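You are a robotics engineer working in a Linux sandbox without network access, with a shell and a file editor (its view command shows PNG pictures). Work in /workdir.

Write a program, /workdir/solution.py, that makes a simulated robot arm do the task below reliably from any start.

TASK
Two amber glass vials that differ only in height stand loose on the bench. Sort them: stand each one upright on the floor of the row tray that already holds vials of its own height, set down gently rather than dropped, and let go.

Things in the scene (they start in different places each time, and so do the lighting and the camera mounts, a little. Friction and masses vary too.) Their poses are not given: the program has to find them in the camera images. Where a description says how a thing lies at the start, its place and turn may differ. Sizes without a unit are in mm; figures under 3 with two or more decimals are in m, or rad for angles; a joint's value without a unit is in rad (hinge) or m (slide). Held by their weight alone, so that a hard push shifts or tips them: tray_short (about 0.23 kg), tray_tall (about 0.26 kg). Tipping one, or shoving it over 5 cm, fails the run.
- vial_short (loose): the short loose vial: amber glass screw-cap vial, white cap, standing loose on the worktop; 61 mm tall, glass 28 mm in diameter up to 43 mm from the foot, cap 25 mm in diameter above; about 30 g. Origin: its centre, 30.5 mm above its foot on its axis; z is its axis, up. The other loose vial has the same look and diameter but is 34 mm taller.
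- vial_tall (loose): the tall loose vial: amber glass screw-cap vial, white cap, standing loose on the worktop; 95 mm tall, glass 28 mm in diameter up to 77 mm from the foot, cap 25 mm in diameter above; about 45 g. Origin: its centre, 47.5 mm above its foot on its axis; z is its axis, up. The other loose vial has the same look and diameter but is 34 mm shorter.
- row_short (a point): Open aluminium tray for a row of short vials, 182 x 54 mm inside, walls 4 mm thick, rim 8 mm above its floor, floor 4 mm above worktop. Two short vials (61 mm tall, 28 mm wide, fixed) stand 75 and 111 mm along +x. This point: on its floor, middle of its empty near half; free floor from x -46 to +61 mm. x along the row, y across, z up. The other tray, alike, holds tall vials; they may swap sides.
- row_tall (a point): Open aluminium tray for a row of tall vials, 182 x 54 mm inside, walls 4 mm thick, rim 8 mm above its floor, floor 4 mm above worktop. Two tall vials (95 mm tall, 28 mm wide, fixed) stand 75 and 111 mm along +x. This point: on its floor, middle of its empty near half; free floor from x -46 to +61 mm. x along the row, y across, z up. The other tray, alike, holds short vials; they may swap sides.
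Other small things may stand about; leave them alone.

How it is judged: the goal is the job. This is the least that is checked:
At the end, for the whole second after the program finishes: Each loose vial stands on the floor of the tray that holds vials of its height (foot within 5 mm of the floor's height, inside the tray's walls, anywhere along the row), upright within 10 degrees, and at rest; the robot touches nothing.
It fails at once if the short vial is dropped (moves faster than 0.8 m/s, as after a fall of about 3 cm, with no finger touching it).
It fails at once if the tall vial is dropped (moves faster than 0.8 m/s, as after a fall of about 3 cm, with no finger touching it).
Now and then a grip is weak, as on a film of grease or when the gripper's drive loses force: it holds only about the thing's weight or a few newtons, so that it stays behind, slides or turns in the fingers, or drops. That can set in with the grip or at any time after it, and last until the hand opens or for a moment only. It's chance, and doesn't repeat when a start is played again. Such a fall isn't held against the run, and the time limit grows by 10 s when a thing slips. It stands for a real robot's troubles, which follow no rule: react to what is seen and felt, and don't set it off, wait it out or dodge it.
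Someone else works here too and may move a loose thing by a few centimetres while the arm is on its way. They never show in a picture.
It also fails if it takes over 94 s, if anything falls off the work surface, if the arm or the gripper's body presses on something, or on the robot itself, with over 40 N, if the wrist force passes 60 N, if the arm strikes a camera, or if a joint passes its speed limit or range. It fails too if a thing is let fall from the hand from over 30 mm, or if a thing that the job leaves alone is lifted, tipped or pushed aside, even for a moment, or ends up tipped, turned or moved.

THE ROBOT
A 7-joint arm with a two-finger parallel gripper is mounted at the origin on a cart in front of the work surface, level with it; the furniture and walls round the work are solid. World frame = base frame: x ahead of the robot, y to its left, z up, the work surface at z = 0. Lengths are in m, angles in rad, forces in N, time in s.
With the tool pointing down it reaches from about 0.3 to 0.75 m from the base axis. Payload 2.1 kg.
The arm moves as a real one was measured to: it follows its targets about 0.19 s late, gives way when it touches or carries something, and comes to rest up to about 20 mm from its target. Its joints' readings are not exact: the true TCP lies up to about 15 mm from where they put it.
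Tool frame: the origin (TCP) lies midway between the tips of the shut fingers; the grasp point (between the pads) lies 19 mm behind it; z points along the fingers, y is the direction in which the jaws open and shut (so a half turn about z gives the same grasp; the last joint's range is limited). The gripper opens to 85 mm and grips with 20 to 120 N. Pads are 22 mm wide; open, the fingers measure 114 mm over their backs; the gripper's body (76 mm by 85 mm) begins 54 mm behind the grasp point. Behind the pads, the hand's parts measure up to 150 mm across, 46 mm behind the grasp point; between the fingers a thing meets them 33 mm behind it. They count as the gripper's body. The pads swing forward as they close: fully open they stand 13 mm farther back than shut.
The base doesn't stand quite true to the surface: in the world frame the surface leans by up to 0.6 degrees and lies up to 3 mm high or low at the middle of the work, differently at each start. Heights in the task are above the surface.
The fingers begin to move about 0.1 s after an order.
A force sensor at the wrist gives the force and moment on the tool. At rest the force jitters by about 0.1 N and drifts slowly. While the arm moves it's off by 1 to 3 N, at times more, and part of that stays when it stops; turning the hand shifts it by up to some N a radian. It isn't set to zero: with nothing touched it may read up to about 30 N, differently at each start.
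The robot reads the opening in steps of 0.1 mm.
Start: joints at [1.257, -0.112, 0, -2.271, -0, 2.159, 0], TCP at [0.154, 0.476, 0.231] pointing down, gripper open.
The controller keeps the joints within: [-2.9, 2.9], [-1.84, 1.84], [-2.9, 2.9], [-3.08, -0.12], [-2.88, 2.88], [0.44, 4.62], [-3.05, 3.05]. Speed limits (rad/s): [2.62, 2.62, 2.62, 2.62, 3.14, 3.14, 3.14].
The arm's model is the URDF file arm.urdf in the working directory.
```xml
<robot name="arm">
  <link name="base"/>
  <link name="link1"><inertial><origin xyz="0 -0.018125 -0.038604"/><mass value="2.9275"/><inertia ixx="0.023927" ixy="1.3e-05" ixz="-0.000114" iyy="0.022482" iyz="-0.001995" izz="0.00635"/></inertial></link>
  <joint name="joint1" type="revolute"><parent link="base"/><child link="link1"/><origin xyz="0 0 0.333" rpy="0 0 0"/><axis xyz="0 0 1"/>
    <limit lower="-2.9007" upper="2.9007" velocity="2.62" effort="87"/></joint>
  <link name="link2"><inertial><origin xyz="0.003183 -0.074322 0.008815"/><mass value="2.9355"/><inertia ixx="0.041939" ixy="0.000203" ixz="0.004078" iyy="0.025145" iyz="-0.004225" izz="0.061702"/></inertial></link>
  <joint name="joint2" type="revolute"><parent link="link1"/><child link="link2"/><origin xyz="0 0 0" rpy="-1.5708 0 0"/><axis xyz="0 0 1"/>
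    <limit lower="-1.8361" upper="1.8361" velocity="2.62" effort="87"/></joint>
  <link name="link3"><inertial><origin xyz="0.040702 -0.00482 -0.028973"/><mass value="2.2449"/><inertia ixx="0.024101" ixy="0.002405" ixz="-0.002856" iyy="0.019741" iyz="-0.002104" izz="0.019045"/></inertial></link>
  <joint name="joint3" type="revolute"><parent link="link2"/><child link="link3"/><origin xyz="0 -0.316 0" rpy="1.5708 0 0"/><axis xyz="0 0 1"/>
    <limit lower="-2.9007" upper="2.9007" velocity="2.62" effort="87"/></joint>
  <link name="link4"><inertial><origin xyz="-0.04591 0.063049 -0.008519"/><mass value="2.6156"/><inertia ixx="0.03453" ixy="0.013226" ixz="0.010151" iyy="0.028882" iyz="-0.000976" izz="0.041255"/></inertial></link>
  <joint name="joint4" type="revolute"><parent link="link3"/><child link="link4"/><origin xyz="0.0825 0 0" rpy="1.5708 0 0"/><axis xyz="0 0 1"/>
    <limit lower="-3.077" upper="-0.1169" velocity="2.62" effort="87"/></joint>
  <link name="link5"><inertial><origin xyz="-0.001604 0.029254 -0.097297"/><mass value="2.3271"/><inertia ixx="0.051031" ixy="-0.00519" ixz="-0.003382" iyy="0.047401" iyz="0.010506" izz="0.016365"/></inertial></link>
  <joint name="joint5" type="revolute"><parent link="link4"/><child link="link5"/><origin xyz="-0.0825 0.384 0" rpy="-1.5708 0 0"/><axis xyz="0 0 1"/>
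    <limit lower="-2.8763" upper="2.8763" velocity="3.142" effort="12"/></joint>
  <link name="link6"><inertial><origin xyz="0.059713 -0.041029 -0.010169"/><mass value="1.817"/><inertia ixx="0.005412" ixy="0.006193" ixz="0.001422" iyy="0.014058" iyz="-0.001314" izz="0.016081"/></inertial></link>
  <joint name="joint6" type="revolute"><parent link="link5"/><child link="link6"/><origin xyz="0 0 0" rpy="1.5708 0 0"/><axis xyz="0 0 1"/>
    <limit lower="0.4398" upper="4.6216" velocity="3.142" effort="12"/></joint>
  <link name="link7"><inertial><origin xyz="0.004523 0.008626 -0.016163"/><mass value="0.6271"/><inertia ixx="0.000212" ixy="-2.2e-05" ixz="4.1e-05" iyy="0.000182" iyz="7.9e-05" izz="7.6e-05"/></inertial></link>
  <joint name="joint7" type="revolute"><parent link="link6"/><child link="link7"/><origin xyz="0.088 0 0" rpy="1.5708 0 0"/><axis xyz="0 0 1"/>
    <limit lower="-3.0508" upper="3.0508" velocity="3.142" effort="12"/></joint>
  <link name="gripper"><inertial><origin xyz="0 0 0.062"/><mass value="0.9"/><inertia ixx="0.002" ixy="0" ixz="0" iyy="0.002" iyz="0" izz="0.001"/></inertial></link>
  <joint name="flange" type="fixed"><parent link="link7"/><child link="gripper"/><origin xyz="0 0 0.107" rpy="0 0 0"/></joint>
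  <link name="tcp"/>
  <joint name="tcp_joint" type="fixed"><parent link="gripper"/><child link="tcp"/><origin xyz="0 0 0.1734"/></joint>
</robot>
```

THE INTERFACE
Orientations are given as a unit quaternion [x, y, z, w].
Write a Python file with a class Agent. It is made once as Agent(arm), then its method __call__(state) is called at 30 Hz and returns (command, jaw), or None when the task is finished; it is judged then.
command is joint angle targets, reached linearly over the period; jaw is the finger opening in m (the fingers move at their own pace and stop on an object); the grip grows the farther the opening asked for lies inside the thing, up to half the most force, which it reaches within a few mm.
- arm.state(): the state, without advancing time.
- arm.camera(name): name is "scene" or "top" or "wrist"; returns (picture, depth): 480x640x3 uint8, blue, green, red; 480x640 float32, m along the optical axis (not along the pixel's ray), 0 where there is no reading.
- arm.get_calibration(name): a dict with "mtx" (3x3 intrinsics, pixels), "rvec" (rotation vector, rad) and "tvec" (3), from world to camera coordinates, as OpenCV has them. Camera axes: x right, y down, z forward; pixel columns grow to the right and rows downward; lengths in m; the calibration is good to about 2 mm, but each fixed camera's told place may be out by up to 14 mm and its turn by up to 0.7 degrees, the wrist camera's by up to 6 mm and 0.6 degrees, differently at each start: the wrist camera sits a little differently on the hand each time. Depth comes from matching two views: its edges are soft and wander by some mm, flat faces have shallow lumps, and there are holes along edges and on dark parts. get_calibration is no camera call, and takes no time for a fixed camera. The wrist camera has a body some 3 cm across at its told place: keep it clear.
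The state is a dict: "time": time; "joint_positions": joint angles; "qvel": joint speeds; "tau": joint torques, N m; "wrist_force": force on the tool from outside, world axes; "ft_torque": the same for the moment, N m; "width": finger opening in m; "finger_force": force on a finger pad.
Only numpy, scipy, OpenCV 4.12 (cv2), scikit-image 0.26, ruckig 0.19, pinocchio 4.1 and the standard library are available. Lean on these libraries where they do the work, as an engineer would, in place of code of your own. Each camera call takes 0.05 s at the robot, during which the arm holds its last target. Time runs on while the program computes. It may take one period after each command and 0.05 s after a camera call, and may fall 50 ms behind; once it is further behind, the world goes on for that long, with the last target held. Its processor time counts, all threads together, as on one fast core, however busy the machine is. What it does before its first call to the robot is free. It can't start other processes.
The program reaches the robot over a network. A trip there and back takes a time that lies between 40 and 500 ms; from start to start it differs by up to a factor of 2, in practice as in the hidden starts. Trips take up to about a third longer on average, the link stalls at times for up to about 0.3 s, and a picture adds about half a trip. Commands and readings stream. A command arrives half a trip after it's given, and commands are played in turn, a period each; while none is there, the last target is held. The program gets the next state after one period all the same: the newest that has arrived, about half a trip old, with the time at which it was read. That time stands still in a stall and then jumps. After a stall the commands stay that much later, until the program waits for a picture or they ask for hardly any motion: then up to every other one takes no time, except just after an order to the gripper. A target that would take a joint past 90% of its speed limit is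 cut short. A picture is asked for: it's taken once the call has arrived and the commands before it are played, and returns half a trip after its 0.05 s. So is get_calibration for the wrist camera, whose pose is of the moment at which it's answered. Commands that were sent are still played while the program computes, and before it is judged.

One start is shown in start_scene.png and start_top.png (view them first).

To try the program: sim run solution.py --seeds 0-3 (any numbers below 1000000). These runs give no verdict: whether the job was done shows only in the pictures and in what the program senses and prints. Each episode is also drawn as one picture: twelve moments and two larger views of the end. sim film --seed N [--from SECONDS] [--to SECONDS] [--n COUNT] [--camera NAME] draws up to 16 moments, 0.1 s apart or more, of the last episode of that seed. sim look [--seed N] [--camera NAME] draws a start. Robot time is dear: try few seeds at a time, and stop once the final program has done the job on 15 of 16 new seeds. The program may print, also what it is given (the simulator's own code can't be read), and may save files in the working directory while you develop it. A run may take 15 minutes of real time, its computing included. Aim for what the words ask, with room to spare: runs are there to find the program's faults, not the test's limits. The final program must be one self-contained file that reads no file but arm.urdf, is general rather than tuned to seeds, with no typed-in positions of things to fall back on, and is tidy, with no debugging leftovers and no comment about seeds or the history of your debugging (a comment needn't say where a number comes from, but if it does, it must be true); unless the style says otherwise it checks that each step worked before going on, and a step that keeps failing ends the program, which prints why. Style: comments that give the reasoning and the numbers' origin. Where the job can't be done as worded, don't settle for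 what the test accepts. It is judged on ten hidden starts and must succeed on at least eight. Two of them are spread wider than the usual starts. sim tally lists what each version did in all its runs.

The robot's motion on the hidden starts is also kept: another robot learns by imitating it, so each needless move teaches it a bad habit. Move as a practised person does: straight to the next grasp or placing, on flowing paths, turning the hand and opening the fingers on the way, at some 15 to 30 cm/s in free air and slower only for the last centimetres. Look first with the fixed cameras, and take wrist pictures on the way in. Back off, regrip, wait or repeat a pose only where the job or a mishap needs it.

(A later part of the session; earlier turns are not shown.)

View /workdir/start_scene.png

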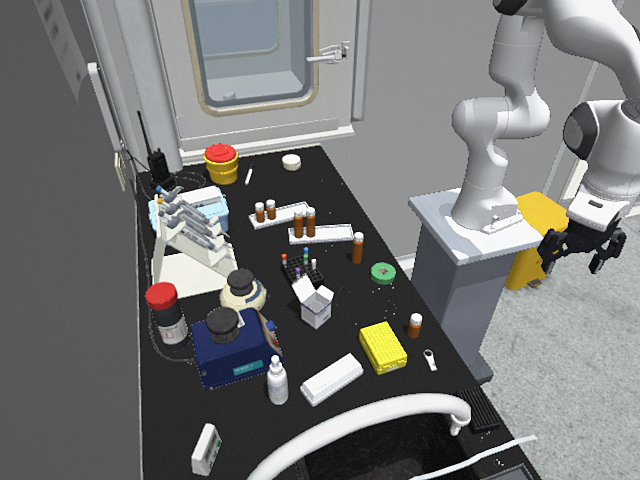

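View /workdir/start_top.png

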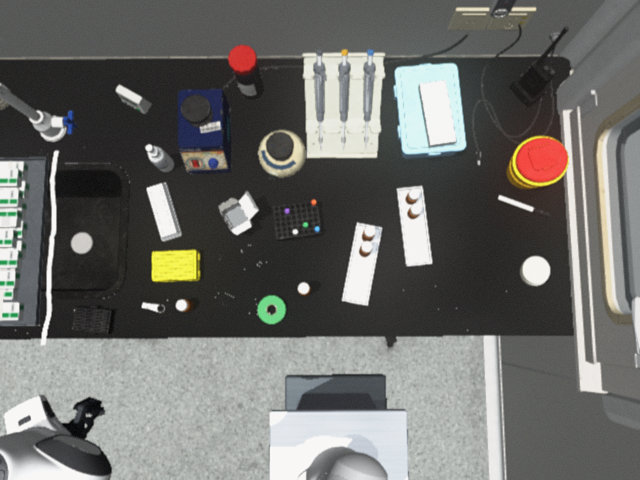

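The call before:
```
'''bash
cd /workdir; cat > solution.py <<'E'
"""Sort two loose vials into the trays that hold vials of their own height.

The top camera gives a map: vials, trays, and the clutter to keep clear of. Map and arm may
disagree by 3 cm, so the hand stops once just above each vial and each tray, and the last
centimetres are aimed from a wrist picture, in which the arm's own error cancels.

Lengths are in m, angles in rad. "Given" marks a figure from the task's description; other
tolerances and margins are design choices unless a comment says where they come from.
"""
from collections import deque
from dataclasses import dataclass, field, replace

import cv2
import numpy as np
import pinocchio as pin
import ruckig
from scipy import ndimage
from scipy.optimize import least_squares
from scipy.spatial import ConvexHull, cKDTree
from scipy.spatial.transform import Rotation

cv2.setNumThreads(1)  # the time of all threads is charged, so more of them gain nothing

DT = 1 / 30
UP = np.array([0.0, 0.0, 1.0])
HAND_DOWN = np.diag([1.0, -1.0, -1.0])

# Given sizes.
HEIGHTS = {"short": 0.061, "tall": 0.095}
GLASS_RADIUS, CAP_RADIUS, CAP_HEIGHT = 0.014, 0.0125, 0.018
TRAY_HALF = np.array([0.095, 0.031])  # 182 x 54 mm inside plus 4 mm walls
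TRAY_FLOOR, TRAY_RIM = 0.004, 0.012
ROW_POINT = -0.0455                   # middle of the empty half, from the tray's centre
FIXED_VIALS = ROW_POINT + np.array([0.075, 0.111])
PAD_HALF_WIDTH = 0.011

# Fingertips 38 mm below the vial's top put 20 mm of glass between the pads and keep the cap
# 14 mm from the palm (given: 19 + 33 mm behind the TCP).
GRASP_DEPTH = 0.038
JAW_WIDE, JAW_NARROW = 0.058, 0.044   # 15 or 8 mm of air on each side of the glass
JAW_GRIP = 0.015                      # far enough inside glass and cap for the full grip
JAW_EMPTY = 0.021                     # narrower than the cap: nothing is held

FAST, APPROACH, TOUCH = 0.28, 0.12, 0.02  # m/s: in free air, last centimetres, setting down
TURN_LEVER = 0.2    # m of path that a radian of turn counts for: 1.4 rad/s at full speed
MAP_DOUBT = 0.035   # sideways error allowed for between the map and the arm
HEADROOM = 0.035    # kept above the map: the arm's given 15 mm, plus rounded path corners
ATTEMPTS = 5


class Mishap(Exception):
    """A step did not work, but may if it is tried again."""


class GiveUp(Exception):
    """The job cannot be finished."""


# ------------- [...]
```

    def residuals(x):  # x: the point where glass and cap meet, then the axis
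        axis = unit(x[3:])
        return np.r_[off_cylinder(glass - x[:3], axis, CAP_HEIGHT - height, 0, GLASS_RADIUS),
                     off_cylinder(cap - x[:3], axis, 0, CAP_HEIGHT, CAP_RADIUS),
                     0.01 * (np.linalg.norm(x[3:]) - 1)]

    axis = unit(np.median(cap, axis=0) - np.median(glass, axis=0))
    # Cameras look from above, so the axis runs below the surface they see.
    middle = np.median(glass, axis=0) - 0.7 * GLASS_RADIUS * UP
    starts = [np.r_[middle + (height - CAP_HEIGHT) / 2 * axis, axis]]
    starts += [np.r_[vial.top - CAP_HEIGHT * vial.axis, vial.axis] for vial in guesses]
    best = min((least_squares(residuals, x, loss="cauchy", f_scale=0.002, max_nfev=20,
                              x_scale=[0.03] * 3 + [1] * 3) for x in starts),
               key=lambda fit: fit.cost)
    if np.median(np.abs(best.fun)) > 0.002:
        return None
    axis = unit(best.x[3:])
    return Vial(kind, best.x[:3] - (height - CAP_HEIGHT) * axis, axis)


class View:
    """A picture with depth, levelled so that the bench it shows is the plane z = 0.

    `frame` leads from these levelled coordinates back to the robot's; the two agree in x and
    y at `pivot`."""

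    def __init__(self, shot, intrinsics, camera, pivot):
        picture, depth = shot
        self.intrinsics = intrinsics
        # Close pinholes with a neighbour's depth; larger holes stay unknown.
        self.depth = np.where(depth > 0, depth, cv2.medianBlur(depth, 5))
        self.known = self.depth > 0
        hue, saturation, value = cv2.split(cv2.cvtColor(picture, cv2.COLOR_BGR2HSV))

        self.camera = camera
        sample = tuple(6 * index for index in np.nonzero(self.known[::6, ::6]))
        self.frame, on_bench = self._fit_bench(self.points(sample), pivot)
        self.camera = np.linalg.inv(self.frame) @ camera
        across, down, ahead = self.camera[2, :3] @ np.linalg.inv(intrinsics)
        rows, columns = np.ogrid[:depth.shape[0], :depth.shape[1]]
        self.height = (across * columns + down * rows + ahead) * self.depth + self.camera[2, 3]

        # Exposure varies, so "bright" is relative to the black bench. In test pictures the
        # glass had a hue of about 13 and a saturation of about 150.
        self.bright = value > np.median(value[sample][on_bench]) + 55
        self.white = self.bright & (saturation < 70)
        self.amber = (hue >= 6) & (hue <= 19) & (saturation > 105) & (value > 35)

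    @staticmethod
    def _fit_bench(points, pivot):
        design = np.c_[points[:, :2] - pivot[:2], np.ones(len(points))]
        plane, inside = np.zeros(3), in_work_area(points)
        for band in (0.045, 0.02, 0.01, 0.005, 0.003):
            on_bench = inside & (np.abs(points[:, 2] - design @ plane) < band)
            if on_bench.sum() < 100:
                raise Mishap("the bench is not in the picture")
            plane = np.linalg.lstsq(design[on_bench], points[on_bench, 2], rcond=None)[0]
        return pose(turn_onto(UP, np.r_[-plane[:2], 1]), np.r_[pivot[:2], plane[2]]) \
            @ pose(np.eye(3), np.r_[-pivot[:2], 0]), on_bench

    def _rays(self, pixels):
        rows, columns = pixels
        return np.c_[columns, rows, np.ones(len(rows))] \
            @ (self.camera[:3, :3] @ np.linalg.inv(self.intrinsics)).T

    def points(self, pixels):
        return self.camera[:3, 3] + self._rays(pixels) * self.depth[pixels][:, None]

    def cloud(self, mask):
        return self.points(np.nonzero(mask & self.known))

    def area(self, pixels):
        return len(pixels[0]) * (np.median(self.depth[pixels]) / self.intrinsics[0, 0]) ** 2

    def obstacles(self, stride):
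        """Points on all that rises out of the bench's depth noise, one for each 5 mm cube."""
        raised = (self.known & (self.height > 0.009))[::stride, ::stride]
        points = self.points(tuple(stride * index for index in np.nonzero(eroded(raised, 2))))
        points = points[in_work_area(points) & (points[:, 2] < 0.5)]
        cubes = np.round(points / 0.005) @ [1e6, 1e3, 1]
        return points[np.unique(cubes, return_index=True)[1]]

    def standing_vials(self, kind):
        """Upright vials of one height, likeliest first: white discs of the cap's size at
        the cap's height. The place comes from the outline, which is sharper than depth."""
        height, found = HEIGHTS[kind], []
        for pixels in blobs(self.white & self.known & (self.height > height - 0.028), 30):
            top = np.percentile(self.height[pixels], 80)
            if abs(top - height - 0.001) > 0.012:  # the two kinds are 34 mm apart
                continue
            # A cylinder's outline is symmetric about the middle of its axis.
            rays = self._rays(pixels)
            reach = (top - CAP_HEIGHT / 2 - self.camera[2, 3]) / rays[:, 2:]
            outline = (self.camera[:3, 3] + rays * reach)[:, :2]
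            # A disc's radius is twice its standard deviation; the cap's side lengthens it.
            narrow, long = 2 * np.sqrt(np.linalg.eigvalsh(np.cov(outline.T)).clip(0))
            slant = np.linalg.norm((rays[:, :2] / rays[:, 2:]).mean(axis=0))
            misfit = max(abs(narrow - CAP_RADIUS),
                         abs(long - CAP_RADIUS - slant * CAP_HEIGHT / 2))
            if misfit < 0.004:
                foot = np.r_[outline.mean(axis=0), np.clip(top - height, 0, TRAY_RIM)]
                found.append((misfit + 0.2 * abs(top - height), Vial(kind, foot)))
        return [vial for _, vial in sorted(found, key=lambda entry: entry[0])]

    def glass_patches(self):
        """Point clouds of the amber patches of at least 1.5 cm2 in the work area."""
        patches = [self.points(pixels) for pixels in blobs(eroded(self.amber, 3) & self.known, 12)
                   if self.area(pixels) > 1.5e-4]
        return [points for points in patches
                if in_work_area(points.mean(axis=0)) and -0.01 < np.median(points[:, 2]) < 0.12]

    def fallen_vial(self, kind, glass):
        """The pose of a lying or leaning vial from a patch of its glass and the white next
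        to it, above the height of the (equally white) trays."""
        white = thinned(self.cloud(eroded(self.white, 3) & (self.height > TRAY_RIM + 0.003)), 4000)
        gap = cKDTree(thinned(glass, 400)).query(white, distance_upper_bound=0.022)[0]
        return fit_vial(kind, glass, white[np.isfinite(gap)])

    def held_vial(self, expected, hand):
        """The pose of the vial between the pads of a hand at this (levelled) pose."""
        def between_pads(mask):
            points = self.cloud(eroded(mask, 7) & (self.height > TRAY_RIM + 0.008))
            local = transform(np.linalg.inv(hand), points)
            return points[(np.abs(local[:, 1]) < 0.010)
                          & (np.linalg.norm(local, axis=1) < expected.height)]

        return fit_vial(expected.kind, between_pads(self.amber), between_pads(self.white),
                        [expected])

    def tray_evidence(self, grid):
        """The bench from straight above: 1 for low and bright, -1 for bare, 0 for hidden."""
        low = np.abs(self.height - 0.005) < 0.017
        evidence = (low & self.known) * (self.white.astype(np.float32) - ~self.bright)
        cell_to_bench = np.array([[0, grid.cell, grid.origin[0]], [grid.cell, 0, grid.origin[1]],
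                                  [0, 0, 0.75 * TRAY_RIM], [0, 0, 1]])
        homography = self.intrinsics @ np.linalg.inv(self.camera)[:3] @ cell_to_bench
        return cv2.warpPerspective(evidence, homography, grid.shape[::-1],
                                   flags=cv2.INTER_LINEAR | cv2.WARP_INVERSE_MAP)


def tray_template(trays, points):
    """1 on the trays and -1 on a 12 mm band of bare bench round them."""
    outside = np.min([tray.outside(points) for tray in trays], axis=0)
    return (np.clip(-outside / 0.002, -1, 1) * (outside < 0.012)).astype(np.float32)


def find_trays(view, obstacles):
    """Both trays by kind: bright rectangles of the right size with two vials at one end."""
    evidence, places = view.tray_evidence(WORK_GRID), WORK_GRID.points()
    patch = Grid(np.zeros(2), 0.115, WORK_GRID.cell).points()
    yaws = np.radians(np.arange(-90, 90, 4))
    templates = [tray_template([Tray(np.zeros(3), yaw)], patch) for yaw in yaws]
    scores = np.array([cv2.filter2D(evidence, -1, t / np.abs(t).sum(),
                                    borderType=cv2.BORDER_CONSTANT) for t in templates])
    score, found = scores.max(axis=0), []

    def vial_height(tray):
        return min(obstacles[flat_distance(obstacles, tray.floor_point(along)) < 0.014, 2]
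                   .max(initial=0) for along in FIXED_VIALS)

    while len(found) < 2 and score.max() > 0.4:
        cell = np.unravel_index(score.argmax(), score.shape)
        tray = refine_tray(view, Tray(places[cell], yaws[scores[:, cell[0], cell[1]].argmax()]))
        tray = max(tray, replace(tray, yaw=wrap(tray.yaw + np.pi)), key=vial_height)
        score[tray.outside(places) < 0.015] = 0
        if 0.045 < vial_height(tray) < 0.125:
            found.append(tray)
    if len(found) < 2:
        raise Mishap(f"found {len(found)} of the 2 trays")
    return dict(zip(HEIGHTS, sorted(found, key=vial_height)))


def match_trays(view, trays, reach, cell):
    """Slide the trays together by up to `reach` to where they fit the picture best: that
    shift, and the area (m2) that speaks for it."""
    centres = np.array([tray.centre[:2] for tray in trays])
    patch = Grid(centres.mean(axis=0), np.ptp(centres, axis=0) / 2 + 0.115, cell)
    steps = round(reach / cell)
    area = Grid(centres.mean(axis=0), (np.array(patch.shape) // 2 + steps) * cell, cell)
    scores = cv2.matchTemplate(view.tray_evidence(area), tray_template(trays, patch.points()),
                               cv2.TM_CCORR)
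    best = np.array(np.unravel_index(scores.argmax(), scores.shape))
    return np.r_[(best - steps) * cell, 0], scores.max() * cell ** 2


def refine_tray(view, tray):
    """A roughly known tray's place to 2 mm and its direction to a degree or so."""
    cell, steps = 0.002, 6
    patch = Grid(tray.centre, 58 * cell, cell).points()
    evidence = view.tray_evidence(Grid(tray.centre, (58 + steps) * cell, cell))
    yaws = tray.yaw + np.radians(np.linspace(-4.5, 4.5, 7))
    scores = np.array([cv2.matchTemplate(evidence, tray_template([replace(tray, yaw=yaw)], patch),
                                         cv2.TM_CCORR) for yaw in yaws])
    turn, row, column = np.unravel_index(scores.argmax(), scores.shape)
    return Tray(tray.centre + cell * np.array([row - steps, column - steps, 0]), yaws[turn])


# ------------------------------------------------------------------------------- planning

@dataclass
class Option:
    """A way to hold the hand at a grasp or a placing. Cost is in metres of clearance."""
    hand: np.ndarray
    opening: float
    cost: float


TURNS = np.radians(np.arange(-165, 181, 15))
TURN_COST = 0.004  # a radian of extra turn has to win 4 mm of clearance


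def grasp_options(vial, yaw):
    """Ways to take a vial; for a standing one, any yaw will do and `yaw` is the handiest."""
    if vial.axis[2] > 0.97:
        poses = [(pose(hand_rotation(yaw + turn), vial.top - GRASP_DEPTH * vial.axis),
                  TURN_COST * abs(turn)) for turn in TURNS]
    else:
        # To stand a fallen vial up, the hand leans towards the cap to take it and the other
        # way to set it down, sharing the quarter turn. The camera is kept on the foot's side,
        # from where it sees the whole vial. Where there is no room to lean, the last resort
        # is to take it from straight above and lay it down in the open.
        heading, tilt = np.arctan2(vial.axis[1], vial.axis[0]), np.arccos(vial.axis[2])
        ways = [(heading, max(tilt - np.radians(rest), 0), cost)
                for rest, cost in ((45, 0), (52, 0.002))]
        ways += [(heading, 0.0, 0.03), (heading + np.pi, 0.0, 0.03)]
        poses = []
        for hand_yaw, lean, cost in ways:
            rotation = hand_rotation(hand_yaw, lean)
            for share in (0.5, 0.35, 0.65):
                grip = vial.foot + share * (vial.height - 0.010) * vial.axis
                tcp = grip + 0.010 * rotation[:, 2]
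                tcp[2] = max(tcp[2], 0.004 + PAD_HALF_WIDTH * np.sin(lean))  # pads off the bench
                poses.append((pose(rotation, tcp), cost + 0.01 * abs(share - 0.5)))
    return [Option(hand, opening, cost + extra) for hand, cost in poses
            for opening, extra in ((JAW_WIDE, 0), (JAW_NARROW, 0.005))]


def place_options(held, tray):
    """Ways to stand the held vial (given in the tool frame) near the tray's row point. Jaws
    across the row are preferred: the camera then sees the tray's empty end."""
    upright = turn_onto(HAND_DOWN @ held.axis, UP) @ HAND_DOWN
    options = []
    for turn in TURNS:
        rotation = pin.rpy.rpyToMatrix(0.0, 0.0, tray.yaw + turn) @ upright
        for along in (0, -0.015, 0.015):
            foot = tray.floor_point(ROW_POINT + along)
            options.append(Option(pose(rotation, foot - rotation @ held.foot), JAW_NARROW,
                                  TURN_COST * abs(turn) + 0.15 * abs(along)))
    return options


def height_map(obstacles):
    """The greatest height within MAP_DOUBT of each cell."""
    heights = np.zeros(WORK_GRID.shape, np.float32)
    np.maximum.at(heights, WORK_GRID.index(obstacles), obstacles[:, 2].astype(np.float32))
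    size = 2 * round(MAP_DOUBT / WORK_GRID.cell) + 1
    return cv2.dilate(heights, cv2.getStructuringElement(cv2.MORPH_ELLIPSE, (size, size)))


def path_over(heights, underside, start, goal, lift):
    """Waypoints from start to above goal: first `lift` straight up, then straight in plan and
    like a taut string over the map, with HEADROOM below the underside (tool frame)."""
    line = np.linspace(start, goal, 40)
    least = []
    for coords in line:
        offsets = underside @ hand_rotation(*coords[3:]).T
        below = heights[WORK_GRID.index(coords[:3] + offsets)]
        least.append((below - offsets[:, 2]).max() + HEADROOM)
    line[:, 2] = least
    line[0, 2], line[-1, 2] = max(least[0], start[2] + lift), max(least[-1], goal[2])
    profile = np.r_[np.c_[np.arange(len(line)), line[:, 2]], [[0, -1], [len(line) - 1, -1]]]
    return [line[i] for i in sorted(ConvexHull(profile).vertices) if i < len(line)]


def rounded_path(waypoints, rounding):
    """Distances and coordinates, a millimetre apart, along waypoints with smoothed corners."""
    waypoints = np.array(waypoints)
    steps = np.diff(waypoints, axis=0) * np.repeat([1, TURN_LEVER], 3)
    knots = np.r_[0, np.cumsum(np.linalg.norm(steps, axis=1) + 1e-6)]
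    distance = np.linspace(0, knots[-1], int(knots[-1] / 0.001) + 2)
    coords = np.column_stack([np.interp(distance, knots, column) for column in waypoints.T])
    sigma = rounding / 0.001
    pad = int(4 * sigma) + 1  # mirrored through the ends, which so stay where they are
    padded = np.pad(coords, ((pad, pad), (0, 0)), mode="reflect", reflect_type="odd")
    return distance, ndimage.gaussian_filter1d(padded, sigma, axis=0)[pad:-pad]


# -------------------------------------------------------------------------------- the arm

class Kinematics:
    def __init__(self):
        self.model = pin.buildModelFromUrdf("arm.urdf")
        self.model.gravity.setZero()  # the robot's controller carries the weight
        self.data = self.model.createData()
        self.tcp, self.flange = self.model.getFrameId("tcp"), self.model.getFrameId("gripper")

    def forward(self, q):
        pin.framesForwardKinematics(self.model, self.data, q)
        return self.data.oMf[self.tcp].homogeneous.copy()

    def jacobian(self, q, frame):
        return pin.computeFrameJacobian(self.model, self.data, q, frame, pin.LOCAL_WORLD_ALIGNED)

    def inverse(self, target, q):
        """Joint angles near q for a pose; None if it is out of reach or near a joint's stop.
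        The spare freedom draws joint 3 towards zero, which keeps the elbow up."""
        q = q * [1, 1, 0.98, 1, 1, 1, 1]
        for _ in range(12):
            now = self.forward(q)
            error = np.r_[target[:3, 3] - now[:3, 3], pin.log3(target[:3, :3] @ now[:3, :3].T)]
            if np.abs(error).max() < 1e-5:
                break
            jacobian = self.jacobian(q, self.tcp)
            weighted = jacobian * [1, 1, 0.05, 1, 1, 1, 1]
            q = q + weighted.T @ np.linalg.solve(jacobian @ weighted.T + 1e-5 * np.eye(6), error)
        room = np.minimum(q - self.model.lowerPositionLimit, self.model.upperPositionLimit - q)
        return q if np.abs(error).max() < 1e-3 and room.min() > 0.08 else None

    def reaches(self, q, target):
        """Whether the hand can go from q to 10 cm above a pose and down to it."""
        start, above = to_coords(self.forward(q)), to_coords(moved(target, 0.1 * UP))
        for coords in [*np.linspace(start, above, 12)[1:], to_coords(target)]:
            q = self.inverse(to_pose(coords), q)
            if q is None:
                return False
        return True


class Servo:
    """Turns wanted joint angles into the targets that make the soft, sticky arm go there.

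    The figures match the torques logged in a test move: the arm acts as a spring and damper
    at each joint and at the flange, against dry friction with a small constant bias."""
    JOINT_SPRING = np.diag([40.0, 30, 50, 25, 35, 25, 10])
    JOINT_DAMPER = np.diag([4.0, 6, 5, 5, 3, 2, 1])
    FLANGE_SPRING = np.diag([400.0, 400, 400, 15, 15, 15])
    FLANGE_DAMPER = np.diag([37.0, 37, 37, 2, 2, 2])
    FRICTION = np.array([0.55, 1.0, 0.6, 0.9, 0.6, 0.75, 0.42])
    BIAS = np.array([-0.2, -0.9, -0.1, 0.5, 0, 0, 0])

    def __init__(self, kinematics, q, trip):
        self.kinematics, self.q = kinematics, q.copy()
        self.speed, self.acceleration = np.zeros(7), np.zeros(7)
        self.sliding, self.trim, self.error = np.zeros(7), np.zeros(7), np.zeros(7)
        # A reading answers a target sent a trip ago, or 0.3 s (given) more after a stall.
        self.recent = deque([self.q, self.q], maxlen=int((1.3 * trip + 0.35) / DT))
        self.gain = 0.6 / (trip + 0.25)  # 1/s; slow enough for the loop's delay

    def at_rest(self):
        """All targets sent so far have been played."""
        self.recent.extend([self.q] * self.recent.maxlen)

    def correct(self, state):
        """Trim away the arm's distance from the recent path; mere lateness doesn't count."""
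        path = np.array(self.recent) - state["joint_positions"]
        steps = np.diff(path, axis=0)
        share = np.clip(-(path[:-1] * steps).sum(1) / ((steps ** 2).sum(1) + 1e-12), 0, 1)
        errors = path[:-1] + share[:, None] * steps
        self.error = errors[(errors ** 2).sum(1).argmin()]
        self.trim = np.clip(self.trim + self.gain * DT * self.error.clip(-0.01, 0.01), -0.04, 0.04)
        # A stuck joint has to cross its friction band first; the trim alone would be slow.
        stuck = (np.abs(state["qvel"]) < 0.005) & (np.abs(self.speed) < 0.01)
        self.sliding += stuck * 3 * DT * np.clip(self.error / 0.004, -1, 1)

    def target(self, q):
        speed = (q - self.q) / DT
        self.acceleration += 0.6 * ((speed - self.speed) / DT - self.acceleration)
        # Friction is taken to turn round over 2 mrad of travel, and in no less than 4 periods.
        self.sliding = np.clip(self.sliding + np.clip((q - self.q) / 0.001, -0.5, 0.5), -1, 1)
        self.q, self.speed = q, speed
        self.recent.append(q)
        arm = self.kinematics
        jacobian = arm.jacobian(q, arm.flange)
        spring = self.JOINT_SPRING + jacobian.T @ self.FLANGE_SPRING @ jacobian
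        damper = self.JOINT_DAMPER + jacobian.T @ self.FLANGE_DAMPER @ jacobian
        torque = (pin.rnea(arm.model, arm.data, q, speed, self.acceleration) + damper @ speed
                  + self.FRICTION * self.sliding + self.BIAS)
        return np.clip(q + self.trim + np.linalg.solve(spring, torque),
                       arm.model.lowerPositionLimit + 0.03, arm.model.upperPositionLimit - 0.03)


# -------------------------------------------------------------------------------- the job

class Agent:
    """The job is a generator that yields the wanted joint angles for each period."""

    def __init__(self, arm):
        self.kinematics = Kinematics()
        self.arm = arm
        self.state = self.servo = None
        self.jaw = JAW_WIDE
        self.forces = deque(maxlen=3)
        self.touching = False        # pressing a vial down: the servo must not fight that
        self.held = None             # the vial in the hand, in the tool frame
        self.lost = False            # the vial being sorted is not where the map has it
        self.shift = np.zeros(3)     # robot's coordinates less the map's, as last seen
        self.tilt = np.eye(3)        # the bench's lean in the robot's coordinates, likewise
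        self.job = self.run()

    def __call__(self, state):
        fresh = self.state is not None and state["time"] > self.state["time"]
        self.state = state
        self.forces.append(state["wrist_force"])
        if fresh and not self.touching:
            self.servo.correct(state)
        q = next(self.job, None)
        return None if q is None else (self.servo.target(q), self.jaw)

    def run(self):
        try:
            self.calibrate()
            self.survey()
            for kind in self.best_order():
                yield from self.sort(kind)
            print("Both vials were seen standing in their trays.")
        except GiveUp as reason:
            print(f"Giving up: {reason}.")

    def sort(self, kind):
        for _ in range(ATTEMPTS):
            try:
                if self.lost:
                    yield from self.search(kind)
                if self.held is None:
                    yield from self.pick(kind)
                yield from self.place(kind)
                return
            except Mishap as reason:
                print(f"{self.state['time']:.1f} s, {kind} vial: {reason}.")
        raise GiveUp(f"the {kind} vial is not in its tray after {ATTEMPTS} attempts")

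    # Looking.

    def calibrate(self):
        """While the arm still stands at its start: the link's delay, the wrist camera's mount."""
        q = np.array(self.state["joint_positions"])
        self.home = self.kinematics.forward(q)
        picture, _ = self.arm.camera("wrist")
        before = self.arm.state()["time"]
        told = self.arm.get_calibration("wrist")
        self.trip = np.clip(self.arm.state()["time"] - before, 0.04, 0.5)  # the given range
        self.servo = Servo(self.kinematics, q, self.trip)
        self.intrinsics = np.array(told["mtx"])
        self.mount = refine_mount(picture, self.intrinsics,
                                  np.linalg.inv(self.home) @ camera_pose(told), self.state["width"])

    def fixed_view(self, name):
        told = self.arm.get_calibration(name)
        return View(self.arm.camera(name), np.array(told["mtx"]), camera_pose(told), WORK_MIDDLE)

    def wrist_view(self):
        """A wrist picture and the hand's pose in it. The reading that comes with a picture is
        only roughly of its moment, so a picture of a moving arm is taken again."""
        for _ in range(3):
            shot = self.arm.camera("wrist")
            self.state = self.arm.state()
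            if np.abs(self.state["qvel"][:6]).max() < 0.05:
                break
        self.servo.at_rest()
        hand = self.kinematics.forward(self.state["joint_positions"])
        view = View(shot, self.intrinsics, hand @ self.mount, hand[:3, 3])
        self.tilt = view.frame[:3, :3]
        self.shift[2] = transform(view.frame, np.r_[hand[:2, 3], 0])[2]
        return view, np.linalg.inv(view.frame) @ hand

    def survey(self):
        """Map the trays, the loose vials and the clutter from the top camera."""
        for _ in range(3):
            try:
                view = self.fixed_view("top")
                self.clutter = view.obstacles(1)
                self.trays = find_trays(view, self.clutter)
                self.vials = {kind: self.loose_vial(view, kind) for kind in HEIGHTS}
            except Mishap as reason:
                print(f"Survey: {reason}.")
                continue
            for vial in self.vials.values():
                self.clutter = self.clutter[vial.distance(self.clutter) > 0.026]
            return
        raise GiveUp("the top camera does not show both trays and both vials")

    def loose_vial(self, view, kind):
        for vial in view.standing_vials(kind):
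            if (in_work_area(vial.foot) and np.linalg.norm(vial.foot) < 0.78
                    and all(tray.outside(vial.foot) > 0 for tray in self.trays.values())):
                return replace(vial, foot=vial.foot * [1, 1, 0])
        raise Mishap(f"no loose {kind} vial is seen")

    def is_other_vial(self, kind, point, within):
        """Whether a map point is on one of the vials other than the one being sorted."""
        others = [tray.floor_point(along) for tray in self.trays.values() for along in FIXED_VIALS]
        others += [vial.centre for vial in self.vials.values() if vial.kind != kind]
        return flat_distance(np.array(others), point).min() < within

    def sight_vial(self, view, kind, shift, within):
        """The vial nearest to where the map has it, in the view's coordinates (the map's plus
        shift), and whether its pose is sure; if only some glass shows, it is not."""
        expected = self.vials[kind].centre + shift

        def nearest(candidates, place):
            return min((c for c in candidates if flat_distance(place(c), expected) < within
                        and not self.is_other_vial(kind, place(c) - shift, 0.024)),
                       key=lambda c: flat_distance(place(c), expected), default=None)

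        vial = nearest(view.standing_vials(kind), lambda vial: vial.foot)
        if vial is not None:
            return vial, True
        patches = view.glass_patches()
        fits = [view.fallen_vial(kind, glass) for glass in patches]
        vial = nearest([v for v in fits if v is not None and v.axis[2] < 0.9], lambda v: v.centre)
        if vial is not None:
            return vial, True
        glass = nearest([np.median(glass, axis=0) for glass in patches], lambda point: point)
        return (None if glass is None else Vial(kind, glass * [1, 1, 0])), False

    def search(self, kind):
        """Find a vial that got away: from where the arm is, else with the arm out of the way."""
        self.jaw = JAW_WIDE
        vial, sure = self.sight_vial(self.fixed_view("top"), kind, np.zeros(3), 0.3)
        if not sure:
            view, _ = self.wrist_view()
            vial, _ = self.sight_vial(view, kind, self.flat_shift, 0.15)
            vial = vial and replace(vial, foot=vial.foot - self.flat_shift)
        if vial is None:
            yield from self.travel(kind, self.home)
            vial, _ = self.sight_vial(self.fixed_view("top"), kind, np.zeros(3), 0.7)
        if vial is None:
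            raise Mishap("no camera shows it")
        self.vials[kind], self.lost = vial, False

    # Choosing.

    @property
    def flat_shift(self):
        """Levelled wrist coordinates less the map's."""
        return self.shift * [1, 1, 0]

    @property
    def hand(self):
        """The pose the hand was last sent to."""
        return self.kinematics.forward(self.servo.q)

    def mapped_obstacles(self, kind):
        others = [vial.surface() for vial in self.vials.values() if vial.kind != kind]
        return np.vstack([self.clutter, *others])

    def seen_obstacles(self, view, hand, vial):
        """The obstacles in a wrist view: all but the hand, the vial and the smear that soft
        depth edges leave behind the two."""
        eye, opening = view.camera[:3, 3], self.state["width"]
        points = view.obstacles(3)
        points = points[flat_distance(points, hand[:3, 3]) < 0.3]
        points = points[vial.distance(points) > GLASS_RADIUS + 0.007]
        for share in np.linspace(1, 0.25, 16):  # back along the line of sight
            before = eye + share * (points - eye)
            points = points[(hand_distance(transform(np.linalg.inv(hand), before), opening) > 0.004)
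                            & (vial.distance(before) > GLASS_RADIUS + 0.003)]
        return points

    def best_order(self):
        """The order with the shorter path, but the tall vial first if it is in the hand's
        way at the short one (the hand's given half width, 75 mm, plus the vial's)."""
        if flat_distance(self.vials["short"].foot, self.vials["tall"].foot) < 0.1:
            return ["tall", "short"]

        def length(order):
            stops = np.array([self.home[:3, 3]] + [
                point for kind in order
                for point in (self.vials[kind].foot, self.trays[kind].floor_point(ROW_POINT))])
            return flat_distance(stops[1:], stops[:-1]).sum()

        return min(["short", "tall"], ["tall", "short"], key=length)

    def choose(self, options, obstacles, ample):
        """The best reachable option. Clearance counts up to `ample`, and under 2 mm is none."""
        obstacles = obstacles[flat_distance(obstacles, options[0].hand[:3, 3]) < 0.4]
        best, best_cost = None, np.inf
        for option in sorted(options, key=lambda option: option.cost):
            if option.cost >= best_cost:
                break
            gap = clearance(option.hand, option.opening, obstacles)
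            cost = option.cost + max(ample - gap, 0)
            if (gap > 0.002 and cost < best_cost
                    and self.kinematics.reaches(self.servo.q, option.hand)):
                best, best_cost = option, cost
        return best

    # Moving.

    @property
    def force(self):
        return np.mean(self.forces, axis=0)

    def wait(self, done, seconds):
        """Hold still until done(), for at most that long beyond the link's delay."""
        for _ in range(int((seconds + self.trip) / DT)):
            if done():
                return True
            yield self.servo.q
        return done()

    def follow(self, waypoints, speed, rounding, push_limit, creep=0.0):
        """Move through waypoints without stopping. The last `creep` of the path is taken
        slowly and ends at the first touch."""
        distance, path = rounded_path([to_coords(self.hand), *waypoints], rounding)
        timing = ruckig.Ruckig(1, DT)
        now, then = ruckig.InputParameter(1), ruckig.OutputParameter(1)
        now.max_velocity, now.max_acceleration, now.max_jerk = [speed], [0.7], [4.0]
        now.target_position = [max(distance[-1] - creep, 0.002) if creep else distance[-1]]
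        now.target_velocity = [TOUCH if creep else 0.0]
        free_force, trouble = self.force, None
        while True:
            finished = timing.update(now, then) != ruckig.Result.Working
            then.pass_to_input(now)
            coords = [np.interp(then.new_position[0], distance, column) for column in path.T]
            q = self.kinematics.inverse(to_pose(coords), self.servo.q)
            if q is None or np.abs(q - self.servo.q).max() > 2.2 * DT:  # limit: 2.62 rad/s
                raise Mishap("the path leaves the arm's reach")
            yield q

            push = self.force - free_force
            if self.touching and push[2] > 2.0:  # moving this slowly, the reading is steady
                return
            if np.linalg.norm(push) > push_limit:
                yield from self.give_way()
                raise Mishap(f"the hand met something with {np.linalg.norm(push):.0f} N")
            if self.held is not None and self.state["width"] < JAW_EMPTY:
                trouble, finished = self.note_loss(), False
                now.control_interface, now.target_velocity = ruckig.ControlInterface.Velocity, [0.0]
            if finished and trouble:
                raise trouble
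            if finished and creep and not self.touching:
                self.touching, free_force = True, self.force
                now.max_velocity, now.target_velocity = [TOUCH], [0.0]
                now.target_position = [distance[-1]]
            elif finished:
                return

    def note_loss(self):
        hand = moved(self.kinematics.forward(self.state["joint_positions"]), -self.shift)
        self.vials[self.held.kind] = Vial(self.held.kind, hand[:3, 3] * [1, 1, 0])
        self.held, self.lost, self.touching = None, True, False
        return Mishap("it slipped out of the fingers")

    def give_way(self):
        """Take the target back to where the arm was stopped, so that it presses no more."""
        start, stopped = self.servo.q, np.array(self.state["joint_positions"])
        periods = max(5, int(np.abs(stopped - start).max() / 0.015))
        for phase in np.linspace(0, np.pi, periods + 1)[1:]:
            yield start + (stopped - start) * (1 - np.cos(phase)) / 2

    def travel(self, kind, goal, lift=0.0):
        """Go over the clutter to a map pose, or as near above it as is safe on the map alone."""
        obstacles = self.mapped_obstacles(kind)
        if self.held is None:
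            obstacles = np.vstack([obstacles, self.vials[kind].surface()])
            underside = hand_underside(self.jaw)
        else:
            underside = np.vstack([hand_underside(2 * GLASS_RADIUS), self.held.surface()])
        start = to_coords(moved(self.hand, -self.shift))
        goal = to_coords(pose(self.tilt @ goal[:3, :3], goal[:3, 3]))
        waypoints = path_over(height_map(obstacles), underside, start, goal, lift)
        # 15 N is well above the reading's given error in motion, and far below the 40 N limit.
        yield from self.follow(waypoints + np.r_[self.shift, 0, 0, 0], FAST, 0.02, 15.0)

    def descend(self, goal, creep=0.0):
        """Curve onto the vertical through a pose, within the first 3 cm, and go down it."""
        drop = (self.hand[:3, 3] - goal[:3, 3]) @ self.tilt[:, 2]
        above = moved(goal, max(drop - 0.015, drop / 2) * self.tilt[:, 2])
        yield from self.follow([to_coords(above), to_coords(goal)], APPROACH, 0.008, 9.0, creep)

    @staticmethod
    def lined_up(hand, goal):
        """Whether the way from here down to the goal is short and was in the picture."""
        turn = np.linalg.norm(pin.log3(hand[:3, :3].T @ goal[:3, :3]))
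        return turn < 0.6 and flat_distance(hand[:3, 3], goal[:3, 3]) < 0.06

    def on_track(self):
        jacobian = self.kinematics.jacobian(self.servo.q, self.kinematics.tcp)
        return np.linalg.norm(jacobian[:2] @ self.servo.error) < 0.003

    # The steps.

    def pick(self, kind):
        # Turning the hand to the tray's direction now leaves no turn for the carry.
        options = grasp_options(self.vials[kind], self.trays[kind].yaw)
        grasp = self.choose(options, self.mapped_obstacles(kind), 0.018)
        # If the map shows no room, the wrist camera's closer look may.
        grasp = grasp or Option(pose(HAND_DOWN, self.vials[kind].centre), JAW_WIDE, 0)
        goal, obstacles = grasp.hand, self.clutter[self.clutter[:, 2] > 0.12] + self.flat_shift
        for _ in range(4):
            self.jaw = grasp.opening
            yield from self.travel(kind, goal)
            view, hand = self.wrist_view()
            vial, sure = self.sight_vial(view, kind, self.flat_shift, 0.12)
            if vial is None:
                self.lost = True
                raise Mishap("it is not where it was seen")
            self.note_vial(vial, sure)
            if not sure:
                goal = pose(goal[:3, :3], self.vials[kind].top)
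                continue
            obstacles = np.vstack([obstacles[vial.distance(obstacles) > GLASS_RADIUS + 0.007],
                                   self.seen_obstacles(view, hand, vial)])
            grasp = self.choose(grasp_options(vial, to_coords(hand)[3]), obstacles, 0.010)
            if grasp is None:
                raise Mishap("there is no room for the hand round it")
            if self.lined_up(hand, grasp.hand):
                break
            goal = moved(grasp.hand, -self.flat_shift)
        else:
            raise Mishap("the wrist camera gets no clear view of it")

        self.jaw = grasp.opening
        yield from self.descend(view.frame @ grasp.hand)
        yield from self.wait(self.on_track, 1.0)
        yield from self.grip()
        hand = self.kinematics.forward(self.state["joint_positions"])
        self.held = vial.transformed(np.linalg.inv(hand) @ view.frame)

    def note_vial(self, vial, sure):
        """Enter a wrist sighting in the map. A small difference is put down to the map's
        error, a large one to the vial having been moved."""
        difference = (vial.centre - self.vials[vial.kind].centre - self.shift)[:2]
        if sure and np.linalg.norm(difference) < 0.025:
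            self.shift[:2] += difference
        self.vials[vial.kind] = replace(vial, foot=vial.foot - self.flat_shift)

    def grip(self):
        opening, self.jaw = self.jaw, JAW_GRIP
        readings = {}

        def stopped():
            readings[self.state["time"]] = self.state["width"]
            widths = list(readings.values())[-3:]
            return len(widths) == 3 and widths[0] < opening - 0.006 and np.ptp(widths) < 0.0004

        yield from self.wait(stopped, 1.2)
        width = self.state["width"]
        if abs(width - 2 * GLASS_RADIUS) > 0.004:
            yield from self.open_jaw(opening)
            raise Mishap(f"the fingers shut to {1000 * width:.0f} mm, not on the glass")

    def open_jaw(self, opening):
        self.jaw, self.held = opening, None
        if not (yield from self.wait(lambda: self.state["width"] > 0.033, 2.0)):
            raise GiveUp("the fingers do not open")

    def place(self, kind):
        # Rising 7 cm before turning off takes the fingers clear of a vial that stays behind.
        lift = 0.07 if self.held.transformed(self.hand).foot[2] - self.shift[2] < 0.03 else 0.0
        for _ in range(4):
            spot = self.choose_spot(kind)
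            if spot is None:
                yield from self.lay_down(kind, lift)
            # 5 cm up, a vial that slid the pads' whole length still clears the rim.
            yield from self.travel(kind, moved(spot.hand, 0.05 * UP), lift)
            lift = 0.0
            view, hand = self.wrist_view()
            self.check_held(view, hand)
            self.note_tray(view, kind)
            spot = self.choose_spot(kind, hand)
            if spot is not None and self.lined_up(hand, moved(spot.hand, self.flat_shift)):
                break
        else:
            raise Mishap("it keeps turning in the fingers")
        yield from self.set_down(kind, view, spot)
        self.check_placed(kind)

    def choose_spot(self, kind, hand=None):
        """How to stand the held vial in its tray, staying with the hand's turn if one is
        given. Leaning more than 58 degrees would bring the camera within 2 cm of the bench."""
        if -self.held.axis[2] < np.cos(np.radians(58)):
            return None
        options = place_options(self.held, self.trays[kind])
        if hand is not None:
            for option in options:
                turn = pin.log3(hand[:3, :3].T @ option.hand[:3, :3])
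                option.cost += 3 * TURN_COST * np.linalg.norm(turn)
        return self.choose(options, self.mapped_obstacles(kind), 0.015)

    def check_held(self, view, hand):
        """See how the vial now sits in the fingers: it may have slid or turned."""
        if self.state["width"] < JAW_EMPTY:
            raise self.note_loss()
        seen = view.held_vial(self.held.transformed(hand), hand)
        if seen is None:
            print("The vial's seat in the fingers is not clear to see; going by the grasp.")
            return
        seen = seen.transformed(np.linalg.inv(hand))
        # The camera sees the glass at a grazing angle, so for small differences the pose
        # known from the grasp is the better one.
        if seen.axis @ self.held.axis < np.cos(0.08):
            self.held = seen
        elif np.linalg.norm(seen.top - self.held.top) > 0.003:
            self.held.foot = self.held.foot + seen.top - self.held.top
        # The flat pads centre the vial and keep it square to the jaws' axis.
        self.held = replace(self.held, foot=self.held.foot * [1, 0, 1],
                            axis=unit(self.held.axis * [1, 0, 1]))

    def note_tray(self, view, kind):
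        """Line the map up with the tray below. Both trays are matched together first, so
        that one is not taken for its neighbour."""
        trays = {k: replace(t, centre=t.centre + self.flat_shift) for k, t in self.trays.items()}
        offset, support = match_trays(view, list(trays.values()), 0.056, 0.004)
        if support < 0.002:  # about a tenth of a tray with its band of bench
            raise Mishap("its tray is not in the wrist picture")
        tray = refine_tray(view, replace(trays[kind], centre=trays[kind].centre + offset))
        self.shift[:2] = (tray.floor_point(ROW_POINT) - self.trays[kind].floor_point(ROW_POINT))[:2]

    def set_down(self, kind, view, spot):
        """Lower the vial until it is felt to touch, let go, and draw the hand up off it."""
        goal, up = view.frame @ moved(spot.hand, self.flat_shift), self.tilt[:, 2]
        vial = self.held.transformed(spot.hand)
        # Creep from 4 mm above the expected touch to 10 mm past it. A weak grip lets the
        # vial slide instead of pressing, so the end of the creep counts as down too.
        try:
            yield from self.descend(moved(goal, -0.010 * up), creep=0.014)
            yield from self.give_way()
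            high = (self.hand[:3, 3] - goal[:3, 3]) @ up
            if high > 0.006:  # the rim is 8 mm above the floor
                raise Mishap(f"it touched down {1000 * high:.0f} mm too high")
            yield from self.open_jaw(spot.opening)
        finally:
            self.touching = False
        self.vials[kind] = vial
        rise = max(vial.top[2], 2 * GLASS_RADIUS) + HEADROOM - spot.hand[2, 3]
        yield from self.follow([to_coords(moved(self.hand, rise * up))], FAST, 0.008, 15.0)

    def check_placed(self, kind):
        view, _ = self.wrist_view()
        vial, sure = self.sight_vial(view, kind, self.flat_shift, 0.12)
        if vial is None:
            self.lost = True
            raise Mishap("it is not where it was set down")
        vial = self.vials[kind] = replace(vial, foot=vial.foot - self.flat_shift)
        # On the floor, the axis is at least a radius and a wall (18 mm) from the outside.
        if not (sure and vial.axis[2] > 0.99 and vial.foot[2] < TRAY_FLOOR + 0.005
                and self.trays[kind].outside(vial.foot) < -0.015):
            raise Mishap("it does not stand on the tray's floor")

    def lay_down(self, kind, lift):
        """Lay a vial that cannot be stood up as it is held on the nearest open bench, cap
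        towards the robot, where the hand can lean to take it anew."""
        places = WORK_GRID.points()
        room = ndimage.distance_transform_edt(height_map(self.mapped_obstacles(kind)) == 0)
        room = np.minimum(room * WORK_GRID.cell + MAP_DOUBT,
                          np.min([t.outside(places) for t in self.trays.values()], axis=0))
        merit = np.minimum(room, 0.08) - 0.05 * flat_distance(places, self.hand[:3, 3])
        # The middle of the reach leaves the arm room to lean; the bench is surely solid
        # between the things that stand on it.
        standing = [t.centre[1] for t in self.trays.values()] + \
                   [v.foot[1] for v in self.vials.values()]
        merit[(np.abs(np.linalg.norm(places, axis=2) - 0.5) > 0.06)
              | (places[..., 1] < min(standing) - 0.1) | (places[..., 1] > max(standing) + 0.1)] = -1
        centre = places[np.unravel_index(merit.argmax(), merit.shape)] + GLASS_RADIUS * UP

        axis = HAND_DOWN @ self.held.axis
        level = turn_onto(axis, axis * [1, 1, 0]) @ HAND_DOWN
        to_robot = np.arctan2(-centre[1], -centre[0]) - np.arctan2(axis[1], axis[0])
        options = []
        for turn in TURNS:
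            rotation = pin.rpy.rpyToMatrix(0.0, 0.0, to_robot + turn) @ level
            options.append(Option(pose(rotation, centre - rotation @ self.held.centre),
                                  JAW_NARROW, TURN_COST * abs(abs(turn) - 1.0)))
        spot = self.choose(options, self.mapped_obstacles(kind), 0.015)
        if spot is None:
            raise GiveUp(f"the {kind} vial can be neither stood up nor laid down")
        spot.hand[2, 3] = max(spot.hand[2, 3], 0.004)
        yield from self.travel(kind, spot.hand, lift)
        yield from self.set_down(kind, self.wrist_view()[0], spot)
        raise Mishap("it had to be laid down for a better grasp")
E
cat > hook.py <<'E'

# ---- development logging
import pickle as _pk, time as _tm
np.set_printoptions(precision=1,suppress=True,linewidth=200)
_A=Agent
class _Arm:
    def __init__(s,a): s.a=a;s.shots=[];s.cal={}
    def state(s): return s.a.state()
    def camera(s,n):
        r=s.a.camera(n);s.shots.append((n,r,s.a.state()));return r
    def get_calibration(s,n):
        s.cal[n]=s.a.get_calibration(n);return s.cal[n]
class Agent(_A):
    def __init__(s,arm): super().__init__(_Arm(arm));s.log=[]
    def p(s,*a): print('  [%.2f]'%s.arm.state()['time'],*a)
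    def __call__(s,st):
        try: r=super().__call__(st)
        except Exception:
            import traceback;print(traceback.format_exc());r=None
        if r is None:
            k=int(abs(np.ravel(s.arm.cal['top']['tvec'])[0])*1e7);print('  log',k,'trip %.2f'%s.trip)
            _pk.dump(dict(log=s.log,shots=s.arm.shots,cal=s.arm.cal,mount=s.mount),open('data/r%d.pkl'%k,'wb'))
        else: s.log.append((st,s.servo.q.copy(),r[0],r[1],s.servo.error.copy(),s.servo.trim.copy(),s.touching))
        return r
    def note_vial(s,v,sure):
        s.p('vial',v.kind,sure,v.foot*1e3,v.axis*100,'vs map',(v.centre-s.vials[v.kind].centre-s.flat_shift)*1e3,'qvel',np.abs(s.state['qvel']).max().round(3));super().note_vial(v,sure)
    def pick(s,k):
        yield from super().pick(k);s.p('held top',s.held.top*1e3,s.held.axis*57.3,'w',s.state['width'],'f %.0f'%s.state['finger_force'])
    def check_held(s,view,hand):
        v=view.held_vial(s.held.transformed(hand),hand)
        if v: v=v.transformed(np.linalg.inv(hand));s.p('seen top',v.top*1e3,v.axis*57.3,'f %.0f'%s.state['finger_force'])
        super().check_held(view,hand)
    def note_tray(s,view,k):
        a=s.shift.copy();super().note_tray(view,k);s.p('tray shift',s.shift*1e3,'d',(s.shift-a)*1e3)
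    def choose(s,o,ob,a):
        t=_tm.process_time();r=super().choose(o,ob,a)
        if r is None or r.cost>0.001 or clearance(r.hand,r.opening,ob)<.012: s.p('choose',r and (np.degrees(to_coords(r.hand)[3:]),r.opening,round(clearance(r.hand,r.opening,ob)*1e3)),'cpu %.3f'%(_tm.process_time()-t))
        return r
    def set_down(s,k,view,spot):
        s._g=view.frame@moved(spot.hand,s.flat_shift);s._f=s.force;yield from super().set_down(k,view,spot)
    def open_jaw(s,o):
        if s.touching: s.p('release err',(s.kinematics.forward(s.state['joint_positions'])-s._g)[:3,3]*1e3,'F',s.force-s._f)
        yield from super().open_jaw(o)
    def check_placed(s,k):
        try: super().check_placed(k)
        finally: s.p('placed',k,(transform(np.linalg.inv(s.trays[k].frame),s.vials[k].foot)-[ROW_POINT,0,0])*1e3)
E
cat > off.py <<'E'
import pickle,time,glob,numpy as np,solution as S
np.set_printoptions(precision=3,suppress=True,linewidth=200)
for i in range(8):
    d=pickle.load(open(f'data/s{i}.pkl','rb'))
    class A:
        def camera(s,n): return d[n]
        def get_calibration(s,n): return d[n+'_cal']
        def state(s): return d['st']
    a=S.Agent(A());t=time.process_time();a(d['st']);t=time.process_time()-t
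    v=a.fixed_view('top')
    print(i,'%.2f'%t,{k:(t.centre[:2],round(np.degrees(t.yaw))) for k,t in a.trays.items()},{k:x.foot[:2] for k,x in a.vials.items()},len(a.clutter),a.best_order())
    print('   ',[(k,x.foot) for k in S.HEIGHTS for x in v.standing_vials(k) if all(t.outside(x.foot)>0 for t in a.trays.values())])
E
OMP_NUM_THREADS=1 python3 off.py
```

```text
0 0.37 {'short': (array([ 0.626, -0.088]), -12), 'tall': (array([ 0.493, -0.253]), 6)} {'short': array([0.485, 0.191]), 'tall': array([0.401, 0.241])} 28338 ['tall', 'short']
    [('short', array([0.485, 0.191, 0.   ])), ('tall', array([0.401, 0.241, 0.   ]))]
1 0.34 {'short': (array([ 0.533, -0.192]), 12), 'tall': (array([ 0.555, -0.02 ]), -2)} {'short': array([0.402, 0.37 ]), 'tall': array([0.501, 0.128])} 30019 ['short', 'tall']
    [('short', array([0.402, 0.37 , 0.   ])), ('tall', array([0.501, 0.128, 0.   ]))]
2 0.34 {'short': (array([ 0.615, -0.123]), -10), 'tall': (array([ 0.582, -0.312]), -10)} {'short': array([0.59 , 0.315]), 'tall': array([0.514, 0.143])} 29664 ['short', 'tall']
    [('short', array([0.59 , 0.315, 0.   ])), ('tall', array([0.514, 0.143, 0.   ]))]
3 0.34 {'short': (array([ 0.428, -0.288]), 2), 'tall': (array([ 0.443, -0.155]), -8)} {'short': array([0.458, 0.025]), 'tall': array([0.45 , 0.247])} 29853 ['tall', 'short']
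    [('short', array([0.458, 0.025, 0.   ])), ('tall', array([0.45 , 0.247, 0.   ]))]
4 0.35 {'short': (array([ 0.517, -0.207]), -12), 'tall': (array([ 0.522, -0.307]), -8)} {'short': array([0.524, 0.195]), 'tall': array([0.506, 0.072])} 30281 ['short', 'tall']
    [('short', array([0.524, 0.195, 0.   ])), ('tall', array([0.506, 0.072, 0.   ]))]
5 0.34 {'short': (array([ 0.49 , -0.373]), -6), 'tall': (array([ 0.48 , -0.172]), -12)} {'short': array([ 0.599, -0.046]), 'tall': array([0.389, 0.276])} 30714 ['tall', 'short']
    [('short', array([ 0.599, -0.046,  0.   ])), ('tall', array([0.389, 0.276, 0.   ]))]
6 0.28 {'short': (array([ 0.478, -0.063]), -4), 'tall': (array([ 0.483, -0.317]), -4)} {'short': array([0.43 , 0.262]), 'tall': array([0.428, 0.025])} 30616 ['short', 'tall']
    [('short', array([0.43 , 0.262, 0.001])), ('tall', array([0.428, 0.025, 0.   ]))]
7 0.23 {'short': (array([ 0.523, -0.295]), -6), 'tall': (array([ 0.587, -0.173]), 8)} {'short': array([ 0.498, -0.072]), 'tall': array([0.5  , 0.253])} 31132 ['tall', 'short']
    [('short', array([ 0.498, -0.072,  0.   ])), ('tall', array([0.5  , 0.253, 0.   ]))]
```

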